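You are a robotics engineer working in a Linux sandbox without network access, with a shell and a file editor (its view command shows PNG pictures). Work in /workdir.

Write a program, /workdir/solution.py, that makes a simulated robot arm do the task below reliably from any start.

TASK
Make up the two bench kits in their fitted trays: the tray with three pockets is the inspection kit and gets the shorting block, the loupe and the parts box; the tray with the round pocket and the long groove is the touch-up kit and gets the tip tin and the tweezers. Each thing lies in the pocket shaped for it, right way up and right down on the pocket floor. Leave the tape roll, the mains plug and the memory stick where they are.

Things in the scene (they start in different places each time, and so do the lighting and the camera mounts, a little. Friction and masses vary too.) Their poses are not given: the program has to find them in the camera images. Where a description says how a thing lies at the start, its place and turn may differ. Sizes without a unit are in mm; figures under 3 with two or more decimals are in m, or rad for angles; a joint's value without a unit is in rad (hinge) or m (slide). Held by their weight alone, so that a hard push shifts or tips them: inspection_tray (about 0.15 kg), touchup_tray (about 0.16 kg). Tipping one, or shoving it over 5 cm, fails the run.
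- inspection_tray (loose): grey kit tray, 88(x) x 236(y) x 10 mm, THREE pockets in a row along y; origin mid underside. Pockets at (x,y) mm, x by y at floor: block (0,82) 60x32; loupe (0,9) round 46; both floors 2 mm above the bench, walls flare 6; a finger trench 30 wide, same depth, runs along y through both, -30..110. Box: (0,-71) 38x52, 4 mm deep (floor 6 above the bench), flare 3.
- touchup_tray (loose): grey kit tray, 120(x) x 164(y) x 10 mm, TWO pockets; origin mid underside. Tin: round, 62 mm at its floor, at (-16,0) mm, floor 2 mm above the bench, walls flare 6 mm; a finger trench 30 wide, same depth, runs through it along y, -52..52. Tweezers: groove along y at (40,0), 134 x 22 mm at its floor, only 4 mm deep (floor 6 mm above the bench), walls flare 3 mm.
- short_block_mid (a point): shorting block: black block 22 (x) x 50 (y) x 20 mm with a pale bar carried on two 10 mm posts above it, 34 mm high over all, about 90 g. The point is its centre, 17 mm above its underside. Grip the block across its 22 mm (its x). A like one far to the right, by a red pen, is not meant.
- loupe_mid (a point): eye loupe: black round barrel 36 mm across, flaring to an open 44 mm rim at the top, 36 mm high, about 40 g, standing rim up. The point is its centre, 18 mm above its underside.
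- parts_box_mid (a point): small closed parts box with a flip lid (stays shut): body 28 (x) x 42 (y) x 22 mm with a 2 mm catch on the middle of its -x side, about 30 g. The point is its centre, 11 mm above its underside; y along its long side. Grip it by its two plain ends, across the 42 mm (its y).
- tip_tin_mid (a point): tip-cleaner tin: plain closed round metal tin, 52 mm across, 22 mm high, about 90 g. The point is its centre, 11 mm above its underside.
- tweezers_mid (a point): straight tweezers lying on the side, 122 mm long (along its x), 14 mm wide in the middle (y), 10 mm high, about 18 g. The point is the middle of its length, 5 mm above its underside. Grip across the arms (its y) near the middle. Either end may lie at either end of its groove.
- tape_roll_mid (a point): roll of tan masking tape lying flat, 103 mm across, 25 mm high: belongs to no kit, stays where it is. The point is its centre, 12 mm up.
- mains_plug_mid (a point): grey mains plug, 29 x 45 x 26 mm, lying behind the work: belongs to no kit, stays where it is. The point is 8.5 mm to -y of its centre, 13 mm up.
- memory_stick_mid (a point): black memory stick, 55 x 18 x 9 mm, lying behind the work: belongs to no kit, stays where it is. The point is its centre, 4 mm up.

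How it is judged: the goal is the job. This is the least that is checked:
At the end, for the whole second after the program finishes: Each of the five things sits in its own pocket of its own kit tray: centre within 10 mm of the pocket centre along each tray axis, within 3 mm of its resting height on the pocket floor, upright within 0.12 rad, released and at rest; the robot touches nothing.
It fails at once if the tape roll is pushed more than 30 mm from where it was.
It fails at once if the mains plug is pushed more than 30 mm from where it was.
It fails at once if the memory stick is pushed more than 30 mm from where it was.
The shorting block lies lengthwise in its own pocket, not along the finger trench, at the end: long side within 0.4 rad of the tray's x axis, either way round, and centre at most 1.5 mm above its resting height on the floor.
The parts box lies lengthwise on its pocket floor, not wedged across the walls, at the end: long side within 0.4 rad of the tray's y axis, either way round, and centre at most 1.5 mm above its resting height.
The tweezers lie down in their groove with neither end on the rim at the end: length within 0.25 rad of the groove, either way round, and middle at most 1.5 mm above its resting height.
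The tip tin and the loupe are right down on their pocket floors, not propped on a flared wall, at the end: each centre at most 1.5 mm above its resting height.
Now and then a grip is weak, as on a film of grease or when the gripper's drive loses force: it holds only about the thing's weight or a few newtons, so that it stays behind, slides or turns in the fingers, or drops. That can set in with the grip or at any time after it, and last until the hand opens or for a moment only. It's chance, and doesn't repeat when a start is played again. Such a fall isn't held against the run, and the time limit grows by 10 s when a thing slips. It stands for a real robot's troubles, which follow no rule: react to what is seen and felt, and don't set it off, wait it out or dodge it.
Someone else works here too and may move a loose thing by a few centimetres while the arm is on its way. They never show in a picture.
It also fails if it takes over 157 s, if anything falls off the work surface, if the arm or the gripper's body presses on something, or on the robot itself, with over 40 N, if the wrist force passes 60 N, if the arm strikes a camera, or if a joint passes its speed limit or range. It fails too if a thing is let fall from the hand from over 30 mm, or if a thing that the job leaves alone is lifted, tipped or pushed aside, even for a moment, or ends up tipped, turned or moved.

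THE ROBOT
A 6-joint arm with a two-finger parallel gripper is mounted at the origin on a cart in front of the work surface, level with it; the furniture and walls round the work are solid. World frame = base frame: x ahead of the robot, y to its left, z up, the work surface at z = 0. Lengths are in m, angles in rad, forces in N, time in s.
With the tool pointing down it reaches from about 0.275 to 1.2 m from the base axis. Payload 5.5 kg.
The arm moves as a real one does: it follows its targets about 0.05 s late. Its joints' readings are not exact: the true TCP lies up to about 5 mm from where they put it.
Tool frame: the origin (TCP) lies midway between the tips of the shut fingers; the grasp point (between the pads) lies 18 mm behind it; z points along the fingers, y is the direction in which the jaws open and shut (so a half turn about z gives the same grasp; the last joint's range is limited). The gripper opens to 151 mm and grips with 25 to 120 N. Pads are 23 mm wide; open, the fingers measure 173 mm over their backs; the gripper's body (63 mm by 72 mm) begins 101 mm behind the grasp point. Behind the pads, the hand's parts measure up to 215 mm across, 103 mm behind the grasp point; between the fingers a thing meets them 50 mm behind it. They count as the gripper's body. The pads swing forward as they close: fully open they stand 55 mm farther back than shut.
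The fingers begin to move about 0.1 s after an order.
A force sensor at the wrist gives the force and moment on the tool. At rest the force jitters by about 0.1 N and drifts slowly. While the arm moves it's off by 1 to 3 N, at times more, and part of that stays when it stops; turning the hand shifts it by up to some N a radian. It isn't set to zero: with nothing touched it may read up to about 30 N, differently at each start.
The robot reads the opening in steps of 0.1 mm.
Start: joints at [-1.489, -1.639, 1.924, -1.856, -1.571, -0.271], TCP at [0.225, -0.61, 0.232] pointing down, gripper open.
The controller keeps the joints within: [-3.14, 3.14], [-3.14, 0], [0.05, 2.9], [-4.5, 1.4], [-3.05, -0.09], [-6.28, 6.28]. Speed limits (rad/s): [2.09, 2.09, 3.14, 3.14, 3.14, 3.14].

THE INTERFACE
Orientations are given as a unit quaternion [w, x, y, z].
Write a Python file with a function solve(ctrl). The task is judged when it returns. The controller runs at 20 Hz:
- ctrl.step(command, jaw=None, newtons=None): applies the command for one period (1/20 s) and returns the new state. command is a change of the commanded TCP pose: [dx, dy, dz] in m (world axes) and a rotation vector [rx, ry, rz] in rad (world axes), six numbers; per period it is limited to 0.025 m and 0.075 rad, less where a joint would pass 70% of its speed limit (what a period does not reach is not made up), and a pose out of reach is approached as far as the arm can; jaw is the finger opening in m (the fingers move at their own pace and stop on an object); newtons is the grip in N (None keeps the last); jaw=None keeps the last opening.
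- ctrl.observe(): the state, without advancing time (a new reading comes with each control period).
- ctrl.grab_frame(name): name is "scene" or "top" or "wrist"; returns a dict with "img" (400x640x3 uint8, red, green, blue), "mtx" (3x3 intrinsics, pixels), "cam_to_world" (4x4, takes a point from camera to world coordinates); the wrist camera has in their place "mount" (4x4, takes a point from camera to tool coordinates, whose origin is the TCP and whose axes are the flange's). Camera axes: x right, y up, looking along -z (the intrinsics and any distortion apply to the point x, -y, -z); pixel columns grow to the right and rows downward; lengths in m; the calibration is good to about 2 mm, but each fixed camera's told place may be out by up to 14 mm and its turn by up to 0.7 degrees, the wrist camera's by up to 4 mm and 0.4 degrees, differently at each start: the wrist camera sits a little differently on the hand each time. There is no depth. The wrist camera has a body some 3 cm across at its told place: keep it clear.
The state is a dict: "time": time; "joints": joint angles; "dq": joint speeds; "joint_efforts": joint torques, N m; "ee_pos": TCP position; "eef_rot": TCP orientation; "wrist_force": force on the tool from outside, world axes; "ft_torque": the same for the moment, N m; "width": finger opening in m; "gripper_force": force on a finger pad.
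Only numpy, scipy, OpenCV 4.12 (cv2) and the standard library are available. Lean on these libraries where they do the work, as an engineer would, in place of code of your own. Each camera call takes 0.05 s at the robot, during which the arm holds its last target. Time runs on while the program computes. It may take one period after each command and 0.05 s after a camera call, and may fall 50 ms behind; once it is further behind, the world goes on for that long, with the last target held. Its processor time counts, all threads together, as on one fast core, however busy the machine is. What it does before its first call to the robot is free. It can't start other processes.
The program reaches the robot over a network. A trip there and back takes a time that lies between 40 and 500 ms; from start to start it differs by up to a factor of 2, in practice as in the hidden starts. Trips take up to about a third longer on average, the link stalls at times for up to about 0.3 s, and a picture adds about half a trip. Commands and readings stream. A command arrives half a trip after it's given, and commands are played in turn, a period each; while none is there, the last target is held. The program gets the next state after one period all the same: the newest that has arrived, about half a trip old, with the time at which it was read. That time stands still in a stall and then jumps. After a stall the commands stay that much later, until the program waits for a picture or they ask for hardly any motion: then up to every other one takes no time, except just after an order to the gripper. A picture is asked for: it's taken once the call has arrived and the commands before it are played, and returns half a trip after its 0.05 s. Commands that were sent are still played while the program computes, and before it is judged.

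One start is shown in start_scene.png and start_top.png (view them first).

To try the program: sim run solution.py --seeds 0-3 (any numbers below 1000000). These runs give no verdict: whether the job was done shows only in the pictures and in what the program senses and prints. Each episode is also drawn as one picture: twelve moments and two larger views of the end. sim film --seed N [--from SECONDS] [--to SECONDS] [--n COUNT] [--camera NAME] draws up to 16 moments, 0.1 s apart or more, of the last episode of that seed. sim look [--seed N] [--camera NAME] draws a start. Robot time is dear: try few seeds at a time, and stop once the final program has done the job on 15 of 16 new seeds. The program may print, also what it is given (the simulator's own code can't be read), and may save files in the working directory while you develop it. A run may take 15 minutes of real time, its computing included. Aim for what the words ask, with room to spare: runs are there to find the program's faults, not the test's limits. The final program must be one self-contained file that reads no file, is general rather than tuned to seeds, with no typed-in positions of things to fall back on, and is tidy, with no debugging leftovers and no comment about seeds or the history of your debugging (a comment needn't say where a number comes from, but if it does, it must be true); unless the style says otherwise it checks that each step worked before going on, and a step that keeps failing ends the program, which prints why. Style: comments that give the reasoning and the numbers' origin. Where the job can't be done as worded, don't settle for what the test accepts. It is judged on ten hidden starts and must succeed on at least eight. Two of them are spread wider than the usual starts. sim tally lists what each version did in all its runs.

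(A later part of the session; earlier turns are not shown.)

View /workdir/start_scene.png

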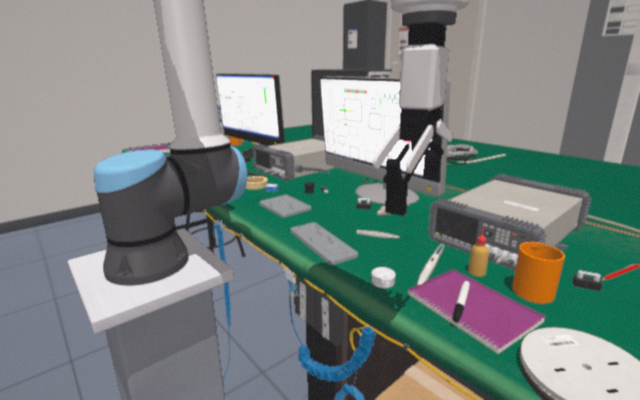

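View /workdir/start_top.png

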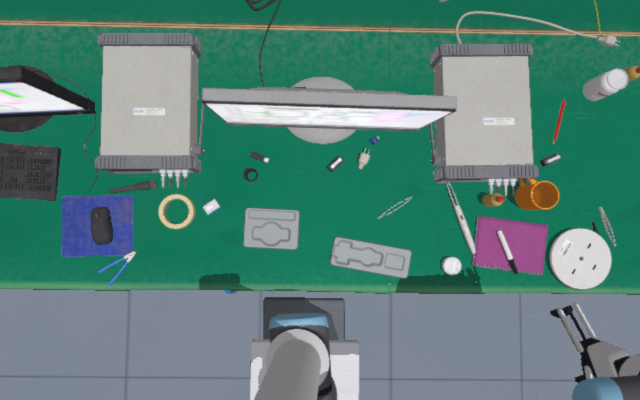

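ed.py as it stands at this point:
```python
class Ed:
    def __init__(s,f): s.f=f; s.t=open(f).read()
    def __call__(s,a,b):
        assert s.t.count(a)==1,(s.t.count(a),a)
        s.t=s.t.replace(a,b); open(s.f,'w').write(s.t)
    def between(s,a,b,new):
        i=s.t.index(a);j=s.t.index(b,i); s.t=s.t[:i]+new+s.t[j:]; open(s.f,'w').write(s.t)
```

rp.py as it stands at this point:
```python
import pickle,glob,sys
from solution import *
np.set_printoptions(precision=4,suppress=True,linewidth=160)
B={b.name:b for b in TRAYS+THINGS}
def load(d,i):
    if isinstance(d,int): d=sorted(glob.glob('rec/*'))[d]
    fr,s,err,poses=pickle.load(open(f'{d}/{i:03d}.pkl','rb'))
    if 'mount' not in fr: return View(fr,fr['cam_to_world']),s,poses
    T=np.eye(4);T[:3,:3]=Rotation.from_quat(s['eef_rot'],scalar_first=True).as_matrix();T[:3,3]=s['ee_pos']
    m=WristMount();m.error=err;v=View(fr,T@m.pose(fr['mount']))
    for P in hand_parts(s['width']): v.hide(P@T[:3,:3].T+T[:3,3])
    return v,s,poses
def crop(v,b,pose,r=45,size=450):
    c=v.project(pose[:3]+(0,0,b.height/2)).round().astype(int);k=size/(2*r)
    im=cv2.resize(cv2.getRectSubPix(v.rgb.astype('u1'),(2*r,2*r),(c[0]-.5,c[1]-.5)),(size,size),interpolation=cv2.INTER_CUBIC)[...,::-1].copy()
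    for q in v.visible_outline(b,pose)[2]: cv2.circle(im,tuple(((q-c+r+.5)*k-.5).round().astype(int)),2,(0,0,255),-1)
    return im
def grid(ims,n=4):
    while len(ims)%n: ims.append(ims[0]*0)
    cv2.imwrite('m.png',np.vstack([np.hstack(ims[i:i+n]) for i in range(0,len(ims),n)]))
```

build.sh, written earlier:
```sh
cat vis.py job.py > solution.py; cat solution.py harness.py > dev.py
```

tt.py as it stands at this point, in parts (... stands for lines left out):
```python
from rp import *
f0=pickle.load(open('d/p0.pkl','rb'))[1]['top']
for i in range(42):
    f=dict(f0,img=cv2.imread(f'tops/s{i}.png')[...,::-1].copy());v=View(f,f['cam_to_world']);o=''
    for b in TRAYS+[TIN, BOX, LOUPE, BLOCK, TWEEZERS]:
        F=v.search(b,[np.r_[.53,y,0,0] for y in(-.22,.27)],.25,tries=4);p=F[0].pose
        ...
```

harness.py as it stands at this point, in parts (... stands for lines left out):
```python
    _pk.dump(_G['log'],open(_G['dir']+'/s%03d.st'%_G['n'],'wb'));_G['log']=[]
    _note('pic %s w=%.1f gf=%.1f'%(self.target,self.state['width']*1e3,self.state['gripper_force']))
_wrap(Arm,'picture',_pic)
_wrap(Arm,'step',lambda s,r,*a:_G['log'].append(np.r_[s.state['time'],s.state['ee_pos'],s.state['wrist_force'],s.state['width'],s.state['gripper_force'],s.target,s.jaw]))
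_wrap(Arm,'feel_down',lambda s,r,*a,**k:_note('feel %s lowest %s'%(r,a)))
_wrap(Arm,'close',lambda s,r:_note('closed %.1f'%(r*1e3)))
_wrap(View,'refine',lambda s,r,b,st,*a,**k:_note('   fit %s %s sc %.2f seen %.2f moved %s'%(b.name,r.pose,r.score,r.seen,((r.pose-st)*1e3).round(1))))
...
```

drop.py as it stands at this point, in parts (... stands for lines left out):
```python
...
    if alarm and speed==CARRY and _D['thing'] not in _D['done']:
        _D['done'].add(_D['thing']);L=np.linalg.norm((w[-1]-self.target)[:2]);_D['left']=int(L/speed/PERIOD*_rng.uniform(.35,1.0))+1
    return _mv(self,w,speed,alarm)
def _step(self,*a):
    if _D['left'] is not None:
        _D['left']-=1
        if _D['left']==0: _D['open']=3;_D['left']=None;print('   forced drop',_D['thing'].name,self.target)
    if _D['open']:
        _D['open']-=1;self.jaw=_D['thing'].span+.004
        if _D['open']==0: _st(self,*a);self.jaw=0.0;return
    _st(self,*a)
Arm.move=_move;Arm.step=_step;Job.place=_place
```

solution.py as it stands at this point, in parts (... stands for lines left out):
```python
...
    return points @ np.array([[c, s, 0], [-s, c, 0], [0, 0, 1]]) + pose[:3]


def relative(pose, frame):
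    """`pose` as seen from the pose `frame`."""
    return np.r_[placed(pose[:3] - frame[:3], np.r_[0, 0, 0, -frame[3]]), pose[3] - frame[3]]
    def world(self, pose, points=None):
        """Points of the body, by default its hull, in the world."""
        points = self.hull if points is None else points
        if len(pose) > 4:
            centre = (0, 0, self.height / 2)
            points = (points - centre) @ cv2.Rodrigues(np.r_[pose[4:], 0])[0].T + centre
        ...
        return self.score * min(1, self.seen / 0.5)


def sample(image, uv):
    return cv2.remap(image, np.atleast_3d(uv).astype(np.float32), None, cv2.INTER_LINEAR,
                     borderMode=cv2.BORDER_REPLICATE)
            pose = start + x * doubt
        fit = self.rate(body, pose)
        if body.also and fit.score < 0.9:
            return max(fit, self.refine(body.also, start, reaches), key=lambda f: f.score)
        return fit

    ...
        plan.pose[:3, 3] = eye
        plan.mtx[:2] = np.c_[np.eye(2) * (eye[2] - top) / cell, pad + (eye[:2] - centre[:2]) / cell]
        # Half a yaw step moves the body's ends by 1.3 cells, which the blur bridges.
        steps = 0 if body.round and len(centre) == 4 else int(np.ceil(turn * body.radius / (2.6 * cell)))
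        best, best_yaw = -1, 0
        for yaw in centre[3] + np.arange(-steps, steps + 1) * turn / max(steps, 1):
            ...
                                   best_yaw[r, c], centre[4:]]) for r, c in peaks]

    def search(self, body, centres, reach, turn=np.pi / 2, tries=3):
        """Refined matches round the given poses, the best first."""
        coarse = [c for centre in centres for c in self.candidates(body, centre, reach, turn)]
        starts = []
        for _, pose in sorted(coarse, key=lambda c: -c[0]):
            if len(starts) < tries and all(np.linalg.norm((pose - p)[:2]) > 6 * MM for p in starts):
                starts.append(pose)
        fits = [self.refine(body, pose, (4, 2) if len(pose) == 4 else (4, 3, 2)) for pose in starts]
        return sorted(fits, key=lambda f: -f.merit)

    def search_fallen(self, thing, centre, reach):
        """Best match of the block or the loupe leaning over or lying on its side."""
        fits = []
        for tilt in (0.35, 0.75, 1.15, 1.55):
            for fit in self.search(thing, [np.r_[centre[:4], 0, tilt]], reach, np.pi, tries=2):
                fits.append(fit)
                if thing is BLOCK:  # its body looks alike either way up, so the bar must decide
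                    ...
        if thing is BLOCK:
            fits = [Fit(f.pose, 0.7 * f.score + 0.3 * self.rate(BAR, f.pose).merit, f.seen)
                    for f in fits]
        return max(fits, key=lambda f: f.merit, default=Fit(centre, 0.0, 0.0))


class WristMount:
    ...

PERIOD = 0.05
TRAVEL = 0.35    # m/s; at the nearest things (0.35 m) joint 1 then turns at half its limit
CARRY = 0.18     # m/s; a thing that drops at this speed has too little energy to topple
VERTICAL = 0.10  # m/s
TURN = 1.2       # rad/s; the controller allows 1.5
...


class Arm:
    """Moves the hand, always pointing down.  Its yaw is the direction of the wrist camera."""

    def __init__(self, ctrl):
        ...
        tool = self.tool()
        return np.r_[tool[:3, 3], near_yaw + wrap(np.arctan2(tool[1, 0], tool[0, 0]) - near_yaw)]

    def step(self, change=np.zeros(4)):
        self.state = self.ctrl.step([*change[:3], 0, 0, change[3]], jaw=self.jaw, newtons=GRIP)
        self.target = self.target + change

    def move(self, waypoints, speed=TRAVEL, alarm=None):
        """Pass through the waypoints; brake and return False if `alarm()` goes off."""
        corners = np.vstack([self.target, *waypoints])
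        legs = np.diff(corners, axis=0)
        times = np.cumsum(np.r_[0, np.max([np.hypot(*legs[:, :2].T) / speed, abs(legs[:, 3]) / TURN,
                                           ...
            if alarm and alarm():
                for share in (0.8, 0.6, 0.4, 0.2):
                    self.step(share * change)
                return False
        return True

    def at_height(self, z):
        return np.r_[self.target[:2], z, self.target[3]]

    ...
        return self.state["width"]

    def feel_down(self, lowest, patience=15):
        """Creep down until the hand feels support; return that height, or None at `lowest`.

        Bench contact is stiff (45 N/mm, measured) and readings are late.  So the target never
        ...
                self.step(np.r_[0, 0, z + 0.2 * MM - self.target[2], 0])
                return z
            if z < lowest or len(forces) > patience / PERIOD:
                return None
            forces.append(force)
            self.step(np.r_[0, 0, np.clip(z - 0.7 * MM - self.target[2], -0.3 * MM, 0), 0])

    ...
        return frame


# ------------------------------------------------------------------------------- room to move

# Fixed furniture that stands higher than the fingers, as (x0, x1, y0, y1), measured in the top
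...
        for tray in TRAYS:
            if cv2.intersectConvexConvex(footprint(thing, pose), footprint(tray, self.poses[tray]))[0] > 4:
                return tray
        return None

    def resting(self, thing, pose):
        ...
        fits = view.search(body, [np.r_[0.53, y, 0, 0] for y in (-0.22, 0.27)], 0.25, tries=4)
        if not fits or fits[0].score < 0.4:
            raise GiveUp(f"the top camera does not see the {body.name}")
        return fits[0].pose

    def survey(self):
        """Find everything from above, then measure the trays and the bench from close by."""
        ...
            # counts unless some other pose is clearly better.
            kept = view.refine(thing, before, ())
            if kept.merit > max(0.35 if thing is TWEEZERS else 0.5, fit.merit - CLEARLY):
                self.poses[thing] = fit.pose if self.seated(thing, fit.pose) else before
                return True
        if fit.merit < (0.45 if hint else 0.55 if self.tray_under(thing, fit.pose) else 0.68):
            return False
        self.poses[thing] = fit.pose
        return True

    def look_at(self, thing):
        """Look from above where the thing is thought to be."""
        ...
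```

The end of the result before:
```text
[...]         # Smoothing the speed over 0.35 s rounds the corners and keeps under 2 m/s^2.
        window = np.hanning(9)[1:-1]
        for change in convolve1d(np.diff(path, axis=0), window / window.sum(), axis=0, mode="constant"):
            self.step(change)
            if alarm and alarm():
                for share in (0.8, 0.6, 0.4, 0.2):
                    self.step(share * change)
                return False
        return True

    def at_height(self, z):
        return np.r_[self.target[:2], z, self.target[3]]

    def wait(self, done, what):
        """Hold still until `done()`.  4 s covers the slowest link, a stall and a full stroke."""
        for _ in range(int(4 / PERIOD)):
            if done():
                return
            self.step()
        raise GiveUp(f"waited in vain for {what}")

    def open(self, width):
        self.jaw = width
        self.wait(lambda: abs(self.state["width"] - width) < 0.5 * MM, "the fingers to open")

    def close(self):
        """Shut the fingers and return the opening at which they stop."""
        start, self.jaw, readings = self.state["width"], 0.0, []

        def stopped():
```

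```bash
cd /workdir; python3 - <<'E'
from ed import Ed
r=Ed('vis.py')
r("def search_fallen(self, thing, centre, reach):","def search_fallen(self, thing, centres, reach):")
r("""            for fit in self.search(thing, [np.r_[centre[:4], 0, tilt]], reach, np.pi, tries=2):""","""            tilted = [np.r_[centre, 0, tilt] for centre in centres]
            for fit in self.search(thing, tilted, reach, np.pi, tries=2):""")
r('"""Best match of the block or the loupe leaning over or lying on its side."""','"""Matches of the block or the loupe leaning over or lying on its side."""')
r("        return max(fits, key=lambda f: f.merit, default=Fit(centre, 0.0, 0.0))\n","        return fits\n")
r('"""Refined matches round the given poses, the best first."""','"""The few best matches round the given poses, refined."""')
r("""        fits = [self.refine(body, pose, (4, 2) if len(pose) == 4 else (4, 3, 2)) for pose in starts]
        return sorted(fits, key=lambda f: -f.merit)""","""        return [self.refine(body, pose, (4, 3, 2) if fallen(pose) else (4, 2)) for pose in starts]""")
r("if len(pose) > 4:","if fallen(pose):")
r("body.round and len(centre) == 4","body.round and not fallen(centre)")
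r("def relative(","""def fallen(pose):
    return len(pose) > 4


def relative(""")
r("def sample(image","""def best_of(fits):
    return max(fits, key=lambda fit: fit.merit)


def sample(image""")
r("return max(fit, self.refine(body.also, start, reaches), key=lambda f: f.score)","return best_of([fit, self.refine(body.also, start, reaches)])")

r=Ed('job.py')
r('"""Moves the hand, always pointing down.  Its yaw is the direction of the wrist camera."""','"""Moves the hand, which points down.  Its yaw is the direction of the wrist camera."""')
r("""    def step(self, change=np.zeros(4)):
        self.state = self.ctrl.step([*change[:3], 0, 0, change[3]], jaw=self.jaw, newtons=GRIP)""","""    def step(self, change=np.zeros(4), lean=(0, 0)):
        self.state = self.ctrl.step([*change[:3], *lean, change[3]], jaw=self.jaw, newtons=GRIP)""")
r("""    def at_height(self, z):""",'''    def lean(self, angle):
        """Turn about the line of the jaws, raising the camera's side for a positive angle.

        The wrist swings on a lever of some 0.4 m, so this is done at 0.45 rad/s on average.
        """
        axis = np.array([np.sin(self.target[3]), -np.cos(self.target[3])])
        u = np.linspace(0, 1, int(abs(angle) / 0.45 / PERIOD) + 2)
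        for share in np.diff(3 * u ** 2 - 2 * u ** 3):
            self.step(lean=axis * angle * share)

    def at_height(self, z):''')
r("CARRY = 0.18     # m/s; a thing that drops at this speed has too little energy to topple","CARRY = 0.18     # m/s; too slow to topple a thing that drops on the flat mat")
r.t=r.t[:r.t.index("# ------------------------------------------------------------------------------- room to move")]+'''# -------------------------------------------------------------------------------- room to move

# Fixed furniture that stands higher than the fingers, as (x0, x1, y0, y1), measured in the top
# and wrist pictures: the monitor, the left instrument and its leads, the right instrument, and
# the bottle and mug in front of that.
MONITOR_X = 0.765
FURNITURE = np.array([(MONITOR_X, 1.2, -0.4, 0.3),
                      (0.645, 1.2, 0.30, 0.7), (0.60, 1.2, 0.345, 0.7),
                      (0.615, 1.2, -0.8, -0.355), (0.53, 1.2, -0.8, -0.51)])
CLUTTER_HEIGHT = 30 * MM  # whatever else lies on the mat; the tape and plug are 25 and 26 mm
CELL, MAP_ORIGIN, MAP_SHAPE = 2 * MM, np.array([0.25, -0.6]), (600, 280)  # map of the bench


def cells(points):
    return (points[..., :2] - MAP_ORIGIN) / CELL


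def footprint(points):
    return cv2.convexHull(cells(points).round().astype(np.int32))


def on_map(image, points):
    return sample(image, cells(np.atleast_2d(points))[None])[0]


def room_map(blocked):
    """Distance from each cell to the nearest blocked one."""
    return cv2.distanceTransform(np.uint8(~blocked), cv2.DIST_L2, 5) * CELL


def furniture_distance(points):
    """Distance of each point from the furniture, negative inside it."""
    xy = points[..., None, :2]
    outside = np.maximum(FURNITURE[:, ::2] - xy, xy - FURNITURE[:, 1::2])
    return (np.linalg.norm(np.maximum(outside, 0), axis=-1) + np.minimum(outside.max(-1), 0)).min(-1)


def furniture_gap(hands, opening):
    """Least distance from the furniture to the finger links, for each of the hand poses."""
    links = ring(50, opening / MM + 76, 12, 0)  # they reach 38 mm beyond the pads
    return furniture_distance(np.array([placed(links, hand) for hand in hands])).min(1)


def finger_points(hand, opening):
    """Where the open fingers come down: 23 mm wide, 11 mm thick at the tip, a little more above."""
    return placed(np.array([(x * MM, side * (opening / 2 + y * MM), 0) for side in (1, -1)
                            for x in (-12, 0, 12) for y in (0, 7, 14)]), hand)


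def hand_yaws(yaw, period):
    """The equivalent yaws that keep the camera on the robot's side, away from the monitor."""
    yaws = yaw + period * np.arange(-round(4 * np.pi / period), round(4 * np.pi / period))
    return yaws[abs(yaws + np.pi) < np.pi / 2 + 0.3]


def fallen_grip(thing, pose):
    """Hand yaw and span for a fallen thing, and how far it leans towards the camera.

    The jaws lie along the axis it fell about, so that leaning the hand stands it up again.
    """
    x, y, up = thing.world(pose, np.eye(3)) - thing.world(pose, np.zeros(3))
    jaws = np.cross(up, (0, 0, 1)) if thing.round else min(x, y, key=lambda axis: abs(axis[2]))
    ahead = np.cross(jaws, (0, 0, 1))
    ahead *= np.sign(ahead @ up) / np.linalg.norm(ahead)
    span = np.ptp(thing.world(pose) @ jaws) / np.linalg.norm(jaws)
    yaw = wrap(np.arctan2(ahead[1], ahead[0]) + 2.3) - 2.3  # keeps joint 6 within its range
    return yaw, span, np.arctan2(ahead @ up, up[2])


# ------------------------------------------------------------------------------------- the job

VIEW = 75 * MM    # height of the hand for a first look and for travel: over everything loose
HOVER = 14 * MM   # a carried thing's clearance; low, so that a drop does not tumble it
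CREEP = 4 * MM    # creeping starts this far above the expected contact (met within about 2 mm)
PARALLAX = 0.38   # seeming shift per slide in the fingers: the camera is 87 mm out, 225 mm back
CLEARLY = 0.15    # faint outlines scored up to 0.12 higher at a wrong pose than at the true one
TRIES = 7         # grips for one thing; weak ones may come several in a row
PARK = np.array([0.30, -0.50, 0.20, -np.pi])  # leaves the top camera's view of the mat free


class Job:
    def __init__(self, ctrl):
        self.arm, self.mount = Arm(ctrl), WristMount()
        self.poses = {}               # latest estimate for each body
        self.heights = []             # (x, y, z) of the bench as the arm reports it
        self.top_shift = np.zeros(3)  # corrects the top camera's places
        self.clutter = None           # map of all that is neither mat, tray nor one of the things
        self.grip_width = 0.0         # the opening when the present grip was taken

    def say(self, text):
        print(f"{self.arm.state['time']:6.1f} s  {text}")

    # ---- what is where

    def bench(self, pose):
        """Height of the bench in the arm's terms: the nearest measurements count most."""
        known = np.array(self.heights)
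        weights = 1 / (((known[:, :2] - pose[:2]) ** 2).sum(1) + 0.05 ** 2)
        return np.average(known[:, 2], weights=weights)

    def pocket(self, thing):
        tray = self.poses[thing.tray]
        return np.r_[placed(np.array(thing.pocket[:3]), tray), tray[3] + thing.pocket[3]]

    def pocket_yaw(self, thing):
        """The hand's yaw at the pocket, by the least turn.  It puts the fingers in the trench."""
        yaws = hand_yaws(self.pocket(thing)[3] + thing.grip_yaw, np.pi)
        return min(yaws, key=lambda yaw: abs(yaw - self.arm.target[3]))

    def off_pocket(self, thing, pose):
        """Offset from the pocket's centre along the tray's axes, and the turn from its line."""
        offset = relative(pose, self.poses[thing.tray]) - thing.pocket
        return offset[:2], 0.0 if thing.round else wrap(offset[3], np.pi)

    def seated(self, thing, pose):
        """Well within the pocket's floor.  A thing propped on a wall leans towards the centre
        and so seems nearer to it than it is: hence only 60% of the play is allowed."""
        offset, turn = self.off_pocket(thing, pose)
        centred = np.all(abs(offset) < 0.6 * np.array(thing.play))
        return centred and abs(turn) < 0.08 and not fallen(pose)

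    def tray_under(self, points):
        for tray in TRAYS:
            shared, _ = cv2.intersectConvexConvex(footprint(points),
                                                  footprint(tray.world(self.poses[tray])))
            if shared > 2:
                return tray
        return None

    def resting(self, thing, pose):
        """The pose at the height of what is under it; half way up if that is an uneven tray."""
        if self.seated(thing, pose):
            support = self.pocket(thing)[2]
        else:
            support = self.bench(pose) + (5 * MM if self.tray_under(thing.world(pose)) else 0)
        return np.r_[pose[:2], pose[2] + support - thing.world(pose)[:, 2].min(), pose[3:]]

    def height_map(self, without, wary=False):
        """Heights above the bench.  `wary` allows for a tall thing having been moved 30 mm."""
        heights = self.clutter * np.float32(CLUTTER_HEIGHT)
        for body in TRAYS + THINGS:
            if body is not without:
                pose = self.poses[body]
                points = body.world(pose)
                top = points[:, 2].max() - self.bench(pose)
                cv2.fillConvexPoly(heights, footprint(points), top)
                if wary and body in (BLOCK, LOUPE) and not self.seated(body, pose):
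                    cv2.polylines(heights, [footprint(points)], True, top, int(2 * 30 * MM / CELL))
        return heights

    # ---- looking

    def look(self):
        frame = self.arm.picture("wrist")
        width, tool = self.arm.state["width"], self.arm.tool()
        if self.arm.jaw > 0 and len(self.mount.edges) < 4:
            self.mount.learn(frame, width)
        view = View(frame, tool @ self.mount.pose(frame["mount"]))
        for part in hand_parts(width):
            view.hide(part @ tool[:3, :3].T + tool[:3, 3])
        return view

    def look_from_top(self):
        frame = self.arm.picture("top")
        camera = frame["cam_to_world"].copy()
        camera[:3, 3] += self.top_shift
        return View(frame, camera)

    @staticmethod
    def search_mat(top, body):
        """Best match in the top view anywhere between the instruments, or None.

        Things lie on open mat, whereas look-alikes are parts of something larger; so a match
        counts for more the greener its surroundings are.
        """
        around = ring(*np.ptp(body.hull[:, :2], axis=0) / MM + 24, 12, 0)

        def merit(fit):
            green = greenness(sample(top.rgb, top.project(placed(around, fit.pose))[None])) > 0.12
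            return fit.score * (0.6 + 0.4 * green.mean())

        fits = top.search(body, [np.r_[0.53, y, 0, 0] for y in (-0.25, 0.27)], 0.26, tries=5)
        fits = [f for f in fits if merit(f) > 0.42 and furniture_distance(f.pose) > 0]
        return max(fits, key=merit).pose if fits else None

    def survey(self):
        """Find everything from above, then measure the trays and the bench from close by."""
        top = self.look_from_top()
        # Plainest first: each find is hidden, so that it cannot pass for a later one.
        for body in TRAYS + [TIN, BOX, LOUPE, BLOCK, TWEEZERS]:
            pose = self.search_mat(top, body)
            if pose is None:
                raise GiveUp(f"the top camera does not see the {body.name}")
            if body in TRAYS:  # the outline fits both ways round; the shaded walls only one
                pose = min((pose, pose + (0, 0, 0, np.pi)), key=lambda p: np.log(
                    sample(top.rgb, top.project(placed(body.walls, p))[None]) + 1).mean())
            self.poses[body] = pose
            top.hide(body.world(pose))

        shifts = []
        self.arm.jaw = 0.09  # a wide gap between the fingertips gives the mount's depth
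        for tray in sorted(TRAYS, key=lambda t: self.poses[t][1]):
            told = self.poses[tray]
            self.arm.move([self.over_tray(tray)])
            self.arm.open(self.arm.jaw)
            view = self.look()
            self.find_tray(view, tray, 0.08)
            # The tray's known size gives its distance, and so the height of the bench.
            self.poses[tray] = view.refine(tray, self.poses[tray], (2, 2), z_doubt=10 * MM).pose
            self.heights.append(self.poses[tray][:3])
            shifts.append((self.poses[tray] - told)[:2])
        # The top camera's error is the same for both trays, unless someone has moved one.
        agree = np.linalg.norm(shifts[0] - shifts[1]) < 10 * MM
        self.top_shift[:2] = np.mean(shifts, 0) if agree else min(shifts, key=np.linalg.norm)
        top.pose[:3, 3] += self.top_shift
        for thing in THINGS:
            self.poses[thing] = self.resting(thing, self.poses[thing] + np.r_[self.top_shift, 0])
        grid = np.dstack(np.meshgrid(np.arange(MAP_SHAPE[1]), np.arange(MAP_SHAPE[0])))
        points = np.dstack([grid * CELL + MAP_ORIGIN, np.full(MAP_SHAPE, 10 * MM)])
        self.clutter = sample(np.uint8(greenness(top.rgb) < 0.12) * top.free, top.project(points))
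        self.clutter[points[..., 0] < 0.32] = 0  # the bench ends at 0.30; the floor is no obstacle

    def over_tray(self, tray):
        """A hand pose beyond the tray, so that all of it shows, but short of the instruments."""
        x, y = self.poses[tray][:2]
        return np.r_[min(x + 0.06, 0.63), y, 0.10, -np.pi]

    def find_tray(self, view, tray, reach=0.06):
        """Update the tray's pose, and that of what lies in it."""
        before = self.poses[tray]
        fit = view.refine(tray, before)
        if fit.score < 0.92:
            fit = best_of([fit, *view.search(tray, [before], reach, turn=0.5)])
        if fit.score < 0.6 or fit.seen < 0.15:
            raise GiveUp(f"the {tray.name} is not where it was")
        inside = [t for t in THINGS if t.tray is tray and self.seated(t, self.poses[t])]
        self.poses[tray] = fit.pose
        for thing in inside:
            offset = relative(self.poses[thing], before)
            self.poses[thing] = np.r_[placed(offset[:3], fit.pose), offset[3] + fit.pose[3]]

    def find(self, view, thing, reach, tiles=((0, 0),), hint=False):
        """Update the thing's pose if this view shows it within `reach` of where it was.

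        Seen from above on the mat a thing scores over 0.8, and wrong matches up to about 0.6.
        A tray is a poorer background, and a `hint` is checked by a closer look anyway.
        """
        def possible(fits):  # never the plug, the memory stick or the furniture
            return [f for f in fits if furniture_distance(f.pose) > 0
                    and not on_map(self.clutter, f.pose).any()]

        before = self.poses[thing]
        centres = [before[:4] + (2 * reach * i, 2 * reach * j, 0, 0) for i, j in tiles]
        fit = best_of([Fit(before, 0.0, 0.0), *possible([view.refine(thing, before)])])
        if fit.merit < 0.8:
            fit = best_of([fit, *possible(view.search(thing, centres, reach))])
        if fit.merit < 0.72 and thing in (BLOCK, LOUPE):
            other = best_of([fit, *possible(view.search_fallen(thing, centres, reach))])
            if other.merit > max(0.7, fit.merit + CLEARLY):
                fit = other
        if fit.merit > 0:
            fit = view.refine(thing, self.resting(thing, fit.pose), (3, 2))
        if self.seated(thing, before):
            # White on a lit tray is faint and fits may wander, so where a thing was set down
            # counts unless some other pose is clearly better.
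            kept = view.refine(thing, before, ())
            if kept.merit > max(0.35 if thing is TWEEZERS else 0.5, fit.merit - CLEARLY):
                self.poses[thing] = fit.pose if self.seated(thing, fit.pose) else before
                return True
        if fit.merit < (0.45 if hint else 0.55 if self.tray_under(thing.world(fit.pose)) else 0.68):
            return False
        self.poses[thing] = fit.pose
        return True

    def look_at(self, thing):
        """Look from above where the thing is thought to be."""
        pose = self.poses[thing]
        yaw, opening = self.plan_grip(thing)
        if self.seated(thing, pose):
            yaw = self.pocket_yaw(thing)
        self.travel(np.r_[pose[:2], self.bench(pose) + VIEW, yaw], opening)
        view = self.look()
        if self.tray_under(thing.world(pose)) is thing.tray:
            self.find_tray(view, thing.tray)
        return self.find(view, thing, 0.06)

    def locate(self, thing):
        """Find the thing with the wrist camera, searching ever wider if need be."""
        if self.look_at(thing):
            return
        self.say(f"{thing.name}: not where expected, looking from higher up")
        x, y = self.poses[thing][:2]
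        self.travel(np.r_[min(x + 0.06, 0.62), y, 0.16, -np.pi], 0.06)
        tiles = [(i, j) for i in (-0.5, 0.5) for j in (-1, 0, 1)]
        if self.find(self.look(), thing, 0.06, tiles, hint=True) and self.look_at(thing):
            return
        self.say(f"{thing.name}: still not seen, asking the top camera")
        self.travel(PARK, 0.06)
        top = self.look_from_top()
        for other in THINGS:
            if other is not thing:
                top.hide(other.world(self.poses[other]))
        pose = self.search_mat(top, thing)
        if pose is not None and not on_map(self.clutter, pose).any():
            self.poses[thing] = self.resting(thing, pose)
            if self.look_at(thing):
                return
        raise GiveUp(f"the {thing.name} cannot be found")

    # ---- planning

    def plan_grip(self, thing):
        """Hand yaw and opening that keep the fingers clear of the neighbours."""
        pose, span = self.poses[thing], thing.span
        goal = self.pocket(thing)[3] + thing.grip_yaw
        if fallen(pose):
            yaw, span, _ = fallen_grip(thing, pose)
            yaws = [yaw]
        elif thing.round:
            yaws = hand_yaws(goal, np.pi / 12)
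        else:
            yaws = hand_yaws(pose[3] + thing.grip_yaw, np.pi)
        # The fingers can stop above a tray, unless they must reach down to tweezers on the mat.
        low = thing is TWEEZERS and not self.tray_under(thing.world(pose))
        room = room_map(self.height_map(thing) > (5 * MM if low else 13 * MM))
        options = []
        for yaw in yaws:
            hand = np.r_[pose[:3], yaw]
            turning = abs(yaw - self.arm.target[3]) + abs(hand_yaws(goal, np.pi) - yaw).min()
            for margin in (9 * MM, 6 * MM, 4 * MM):
                opening = span + 2 * margin
                gap = min(on_map(room, finger_points(hand, opening)).min(),
                          furniture_gap([hand], opening)[0])
                # Room counts up to 8 mm; a radian of turning is worth 0.5 mm of it.
                options.append((min(gap, 8 * MM) + margin / 2 - 0.5 * MM * turning, yaw, opening))
        return max(options)[1:]

    def route(self, goal, opening, thing=None):
        """Waypoints to `goal` round the furniture and, with a thing in hand, as far as possible
        over bare mat, where a drop does no harm; also the height of the highest obstacle."""
        start = self.arm.target
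        heights = np.zeros((1, 1), np.float32)
        if thing:  # obstacles grown by the thing or the fingers and 15 mm, on a half-size map
            reach = int((max(thing.radius, opening / 2 + 12 * MM) + 15 * MM) / CELL)
            heights = cv2.dilate(self.height_map(thing, wary=True)[::2, ::2],
                                 cv2.getStructuringElement(cv2.MORPH_ELLIPSE, (reach | 1,) * 2))
        middle = (start + goal)[:2] / 2
        vias = [centre + radius * np.array([np.cos(a), np.sin(a)])
                for centre, radius in [(middle, 0.05), (middle, 0.12), (goal[:2], 0.10)]
                for a in np.arange(8) * np.pi / 4]
        options = []
        for xy in [middle] + [xy for xy in vias if xy[0] > 0.37]:  # not out to the bench's edge
            legs = np.linalg.norm([xy - start[:2], goal[:2] - xy], axis=1) + 1e-9
            via = np.r_[xy, (start + (goal - start) * legs[0] / legs.sum())[2:]]
            hands = np.vstack([np.linspace(start, via, 15), np.linspace(via, goal, 15)])
            gaps, below = furniture_gap(hands, opening), sample(heights, cells(hands)[None] / 2)[0]
            # As a length: the way over a 10 mm tray counts double, 10 mm more lift as 80 mm,
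            # and coming near the furniture outweighs both.
            cost = (np.repeat(legs / 15, 15) @ (1 + 100 * below) + 8 * below.max()
                    + 100 * max(0, min(15 * MM, gaps[0], gaps[-1]) - gaps.min()))
            options.append((cost, via, float(below.max())))
        _, via, highest = min(options, key=lambda option: option[0])
        return [via, goal], highest

    def free_spot(self, thing, leaning):
        """A hand pose on clear mat nearby, with room for a leaning hand if need be."""
        heights = self.height_map(thing)
        room, headroom = room_map(heights > 0), room_map(heights > 13 * MM)
        options = []
        for x in np.arange(0.40, 0.59, 0.02):
            for y in np.arange(-0.34, 0.35, 0.02):
                spot = np.array([x, y])
                gap = min(on_map(room, spot)[0], furniture_distance(spot)) - thing.radius - 20 * MM
                side = 1 if y < 0 else -1  # the hand leans towards the middle of the bench
                if leaning:  # its links, 140 mm across, then come within 15 mm of the mat
                    links = [spot + (0, side * reach) for reach in (0.03, 0.07, 0.11)]
                    gap = min(gap, on_map(headroom, links).min() - 75 * MM)
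                way = np.linalg.norm(spot - self.arm.target[:2])
                yaw = -np.pi + side * np.pi / 2 if leaning else self.arm.target[3]
                options.append((min(gap, 15 * MM) - 0.03 * way, gap, x, y, yaw))
        _, gap, x, y, yaw = max(options)
        if gap < -10 * MM:
            raise GiveUp(f"there is no clear spot to stand the {thing.name} on")
        return np.r_[x, y, 0, yaw]

    def travel(self, goal, opening):
        """Move the empty hand, over everything loose."""
        arm = self.arm
        safe = self.bench(arm.target) + VIEW
        if arm.target[2] < safe - 20 * MM:  # straight up first, and only then change the opening
            arm.move([arm.at_height(safe)])
        widest, arm.jaw = max(opening, arm.jaw), opening
        if np.any(abs(goal - arm.target) > (4 * MM, 4 * MM, 4 * MM, 0.1)):
            arm.move(self.route(goal, widest)[0])
        arm.open(opening)

    # ---- handling

    def hover(self, thing):
        """Stand just above the thing, looking again until it stays put under the fingers."""
        arm = self.arm
        for _ in range(4):
            pose = self.poses[thing]
            yaw, opening = self.plan_grip(thing)
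            if np.cos(yaw) > 0 and pose[0] + 0.11 * np.cos(yaw) > MONITOR_X:  # camera: 0.11 m out
                raise GiveUp(f"the {thing.name} lies too near the monitor to be stood up")
            above = np.r_[pose[:2], thing.world(pose)[:, 2].max() + 10 * MM, yaw]
            if np.linalg.norm((above - arm.target)[:2]) > 12 * MM or abs(yaw - arm.target[3]) > 0.3:
                self.travel(np.r_[pose[:2], self.bench(pose) + VIEW, yaw], opening)
            arm.jaw = opening
            arm.move([above])
            arm.open(opening)
            if not self.find(self.look(), thing, 0.06):
                raise Slipped("lost from view before the grip")
            now = self.poses[thing]
            turn = 0.0  # what the hand still has to turn
            if fallen(now):
                turn = wrap(fallen_grip(thing, now)[0] - yaw)
            elif not thing.round:
                turn = wrap(now[3] + thing.grip_yaw - yaw, np.pi)
            if (np.linalg.norm((now - pose[:1].repeat(len(now)))[:0]) == 0
                    and np.linalg.norm(now[:2] - pose[:2]) < 3 * MM and abs(turn) < 0.2
                    and fallen(now) == fallen(pose)):
                return np.r_[now[:2], arm.target[2] - 3 * MM, yaw + turn]
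        raise Slipped("does not stay put")

    def pick(self, thing):
        """Grip the thing; return its pose relative to the hand, z being its lowest point's."""
        arm = self.arm
        aim, opening, pose = self.hover(thing), arm.jaw, self.poses[thing]
        span = fallen_grip(thing, pose)[1] if fallen(pose) else thing.span
        foot, ground = thing.world(pose)[:, 2].min(), self.bench(pose)
        tips = ground + (8 * MM if fallen(pose) else thing.tips)
        tray = self.tray_under(finger_points(aim, opening))
        if tray:
            ground += tray.height
            tips = max(tips, ground + 2 * MM)
        if thing is TWEEZERS:  # only 10 mm high, so the fingers' height is taken by touch
            arm.move([aim, np.r_[aim[:2], ground + CREEP - swing(opening), aim[3]]])
            touched = arm.feel_down(ground - 6 * MM - swing(opening))
            ground = arm.state["ee_pos"][2] + swing(opening)
            tips = ground + (1.5 * MM if tray else thing.tips)
            if touched and not tray:
                foot = ground
                self.heights.append(np.r_[pose[:2], ground])
            aim[2] = tips - swing(span)
        arm.move([aim, np.r_[aim[:2], tips - swing(span), aim[3]]])
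        width = self.grip_width = arm.close()
        # Under load the opening reads up to 4 mm less, and a lying loupe is held below its rim.
        if not (-10 * MM if fallen(pose) else -6 * MM) < width - span < 3 * MM:
            arm.open(opening)
            raise Slipped(f"the fingers shut to {width / MM:.1f} mm")
        return relative(np.r_[pose[:2], foot, aim[3] - thing.grip_yaw], arm.target)

    def holding(self):
        return self.arm.state["width"] > self.grip_width - 3 * MM

    def in_hand(self, view, thing, grip):
        """How far the held thing seems to have shifted towards the camera; None if it is gone.

        The pads fix it sideways.  Sliding down looks like such a shift too: see PARALLAX.
        """
        if not self.holding():
            return None
        hand = self.arm.target
        expected = np.r_[placed(grip[:3], hand), hand[3] + grip[3]]
        fit = view.refine(thing, expected, (6, 3, 2))
        moved = fit.score > view.refine(thing, expected, ()).score + CLEARLY
        view.hide(thing.world(fit.pose))
        return (relative(fit.pose, hand) - grip)[0] if moved else 0.0

    def let_go(self, thing, grip, shift, why):
        """After a slip: set down whatever is still between the fingers, and open them."""
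        arm = self.arm
        arm.picture("wrist")  # by its return the braking is over and the readings are fresh
        if arm.state["width"] > 1 * MM:  # caught by its bar, the block leaves only 3 mm
            here = self.poses[thing] = self.resting(thing, arm.target + (0, 0, 0, grip[3]))
            under = on_map(self.height_map(thing), thing.world(here)).max()
            # If it is not clear how far it has slid, it may hang by its very top.
            slid = thing.height + grip[2] if shift is None else max(0, shift) / PARALLAX
            rest = self.bench(here) + under - grip[2]
            arm.move([arm.at_height(min(arm.target[2], rest + slid + CREEP))])
            arm.feel_down(rest - 2 * MM, patience=4)
        arm.open(max(thing.span, self.grip_width) + 12 * MM)
        raise Slipped(why)

    def carry_route(self, thing, grip, goal, extra=0.0):
        """Level waypoints from here to above `goal`, as low as the way allows."""
        waypoints, highest = self.route(goal, self.grip_width, thing)
        # Should it drop on the mat, the fingertips pass over it instead of knocking it down.
        height = max(highest + HOVER + extra - grip[2], thing.height + 3 * MM)
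        return [np.r_[w[:2], self.bench(w) + height, w[3]] for w in [self.arm.target, *waypoints]]

    def carry(self, thing, grip, waypoints):
        """Move with the thing, noting where it last was held in case it drops."""
        def dropped():
            if self.holding():
                hand = self.arm.reported(self.arm.target[3])
                self.poses[thing] = self.resting(thing, hand + (0, 0, 0, grip[3]))
            return not self.holding()

        if not self.arm.move(waypoints, CARRY, alarm=dropped):
            self.let_go(thing, grip, None, "dropped on the way")

    def place(self, thing, last_chance):
        """Take the thing from the mat to its pocket and set it down on the floor."""
        arm, grip = self.arm, self.pick(thing)

        def over_pocket(z, shift=0.0):
            yaw = self.pocket_yaw(thing)
            offset = placed(grip[:3] + (shift, 0, 0), np.r_[0, 0, 0, yaw])
            return np.r_[np.r_[self.pocket(thing)[:2], z] - offset, yaw]

        def check(stage):
            view = self.look()
            shift = self.in_hand(view, thing, grip)
            if shift is None or abs(shift) > 3 * MM:
                self.let_go(thing, grip, shift, f"slipped {stage}")
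            return view, shift

        lifted, *waypoints = self.carry_route(thing, grip, over_pocket(0))
        arm.move([lifted])
        _, shift = check("on lifting")
        if arm.state["gripper_force"] < GRIP / 2 and not last_chance:
            self.let_go(thing, grip, shift, "the grip feels weak, so it is put back")
        for _ in range(4):  # until a look from just above the rim finds the pocket underneath
            self.carry(thing, grip, waypoints)
            view, shift = check("on the way")
            self.find_tray(view, thing.tray)
            low = over_pocket(self.poses[thing.tray][2] + thing.tray.height + 6 * MM)
            error = np.linalg.norm((low - arm.target)[:2])
            if error < 4 * MM and arm.target[2] < low[2] + 12 * MM:
                break
            level = np.r_[low[:2], arm.target[2], low[3]]
            waypoints = (self.carry_route(thing, grip, low) if error > 10 * MM else [level]) + [low]
        else:
            raise GiveUp(f"the {thing.tray.name} does not stay put")

        # The shift may be sideways or a slide down: aim half way, and allow for the slide.
        floor = self.pocket(thing)[2]
        start = over_pocket(floor + CREEP + max(0, shift) / PARALLAX, shift / 2)
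        self.carry(thing, grip, [np.r_[start[:2], arm.target[2] - 2 * MM, start[3]], start])
        if arm.feel_down(floor - grip[2] - 3 * MM):
            error = arm.state["ee_pos"][2] + grip[2] - floor
            self.say(f"{thing.name}: floor felt {error / MM:+.1f} mm from its expected height")
        else:  # a weak grip lets it slide up unfelt; the look that follows will tell
            self.say(f"{thing.name}: floor not felt")
        arm.open(thing.span + 10 * MM)
        self.poses[thing] = self.pocket(thing)

    def stand_on_mat(self, thing):
        """Move a thing that fell over, or on to a tray, to clear mat and stand it up there.

        Its height and tilt are too uncertain for it to go straight into its pocket.
        """
        arm, grip = self.arm, self.pick(thing)
        pose, lean = self.poses[thing], 0.0
        if fallen(pose):
            # The last 0.35 rad it rocks down by itself; beyond 1.15 the links would meet the mat.
            lean = np.clip(fallen_grip(thing, pose)[2] - 0.35, 0, 1.15)
        ahead, _, up = placed(thing.world(pose) - arm.target[:3], np.r_[0, 0, 0, -arm.target[3]]).T
        # How far the thing, or else the edge of a 23 mm pad, will reach below the TCP.
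        depth = max(-(ahead * np.sin(lean) + up * np.cos(lean)).min(), 12 * MM * np.sin(lean))
        self.carry(thing, grip, self.carry_route(thing, grip, self.free_spot(thing, lean > 0), 5 * MM))
        rest = self.bench(arm.target) + depth
        if lean > 0:
            arm.move([arm.at_height(max(arm.target[2], rest + 20 * MM))])
            arm.lean(lean)
        arm.move([arm.at_height(rest + 5 * MM + CREEP / 2)])
        arm.picture("wrist")  # waits for fresh readings: turning the hand shifts the force
        arm.feel_down(rest - 6 * MM, patience=5)
        arm.open(self.grip_width + 14 * MM)
        self.poses[thing] = self.resting(thing, arm.target + (0, 0, 0, grip[3]))
        if lean > 0:
            arm.move([arm.at_height(self.bench(arm.target) + VIEW)])
            arm.lean(-lean)

    def put_away(self, thing):
        for attempt in range(TRIES + 1):
            self.locate(thing)
            pose = self.poses[thing]
            if self.seated(thing, pose):
                (x, y), turn = self.off_pocket(thing, pose)
                self.say(f"{thing.name}: in its pocket, {x / MM:+.1f}, {y / MM:+.1f} mm "
                         f"and {turn:+.2f} rad off centre")
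                return
            if attempt == TRIES:
                raise GiveUp(f"the {thing.name} is not in its pocket after {TRIES} tries")
            try:
                if fallen(pose) or self.tray_under(thing.world(pose)):
                    self.say(f"{thing.name}: lies badly, standing it on the mat first")
                    self.stand_on_mat(thing)
                else:
                    self.place(thing, last_chance=attempt >= 3)
            except Slipped as slip:
                self.say(f"{thing.name}: {slip}")

    def doubtful(self, tray):
        """The things of this kit that a look at the whole tray does not show seated."""
        self.travel(self.over_tray(tray), 0.06)
        view = self.look()
        self.find_tray(view, tray)
        return [t for t in THINGS if t.tray is tray
                and not (self.find(view, t, 0.02) and self.seated(t, self.poses[t]))]

    def run(self):
        self.survey()
        for thing in THINGS:
            self.put_away(thing)
        for tray in TRAYS:  # later work, or someone else, may have disturbed a thing
            if self.arm.state["time"] < TIME_LIMIT - 12:
                for thing in self.doubtful(tray):
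                    self.put_away(thing)
        self.say("both kits are made up")


def solve(ctrl):
    job = Job(ctrl)
    try:
        job.run()
    except GiveUp as reason:
        job.say(f"stopped: {reason}")
'''
r("""            if (np.linalg.norm((now - pose[:1].repeat(len(now)))[:0]) == 0
                    and np.linalg.norm(now[:2] - pose[:2]) < 3 * MM and abs(turn) < 0.2
""","""            if (np.linalg.norm(now[:2] - pose[:2]) < 3 * MM and abs(turn) < 0.2
""")
r("Creep down until the hand feels support; return that height, or None at `lowest`.","Creep down until the hand feels support; False if `lowest` or the patience ends it.")
r("""                return z
""","""                return True
""")
r("""                return None
            forces""","""                return False
            forces""")
# a tiny tilt is no fall
r("""            if other.merit > max(0.7, fit.merit + CLEARLY):
                fit = other
""","""            if other.merit > max(0.7, fit.merit + CLEARLY):
                fit = other
""")
r("""        self.poses[thing] = fit.pose
        return True

    def look_at""","""        self.poses[thing] = fit.pose
        return True

    def look_at""")
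E
sed -i "s/_note('feel %s lowest %s'%(r,a))/_note('feel %s at %.4f lowest %s'%(r,s.state['ee_pos'][2],a))/; s/lambda s,r,\*a:_G\['log'\]/lambda s,r,*a,**k:_G['log']/" harness.py
sed -i 's/def _step(self,\*a):/def _step(self,*a,**k):/; s/_st(self,\*a)/_st(self,*a,**k)/g' drop.py
sh build.sh; python3 -m pyflakes solution.py 2>/dev/null; cat > tt.py <<'E'
from rp import *
f0=pickle.load(open('d/p0.pkl','rb'))[1]['top'];ims=[]
import time
for i in range(42):
    f=dict(f0,img=cv2.imread(f'tops/s{i}.png')[...,::-1].copy());v=View(f,f['cam_to_world']);im=cv2.resize(f['img'][...,::-1],None,fx=1.25,fy=1.25);t0=time.process_time()
    for b in TRAYS+[TIN, BOX, LOUPE, BLOCK, TWEEZERS]:
        p=Job.search_mat(v,b)
        if p is None: print(i,b.name,'missing');continue
        cv2.polylines(im,[cv2.convexHull((v.project(b.world(p))*1.25).round().astype('i'))],True,{BOX:(255,0,0),BLOCK:(0,255,255),LOUPE:(255,0,255)}.get(b,(0,0,255)));v.hide(b.world(p))
    ims.append(im[140:370,160:650])
print(time.process_time()-t0);grid(ims[2:])
E
OMP_NUM_THREADS=1 python3 tt.py
```

View /workdir/m.png

```text
1.971681836000002
```

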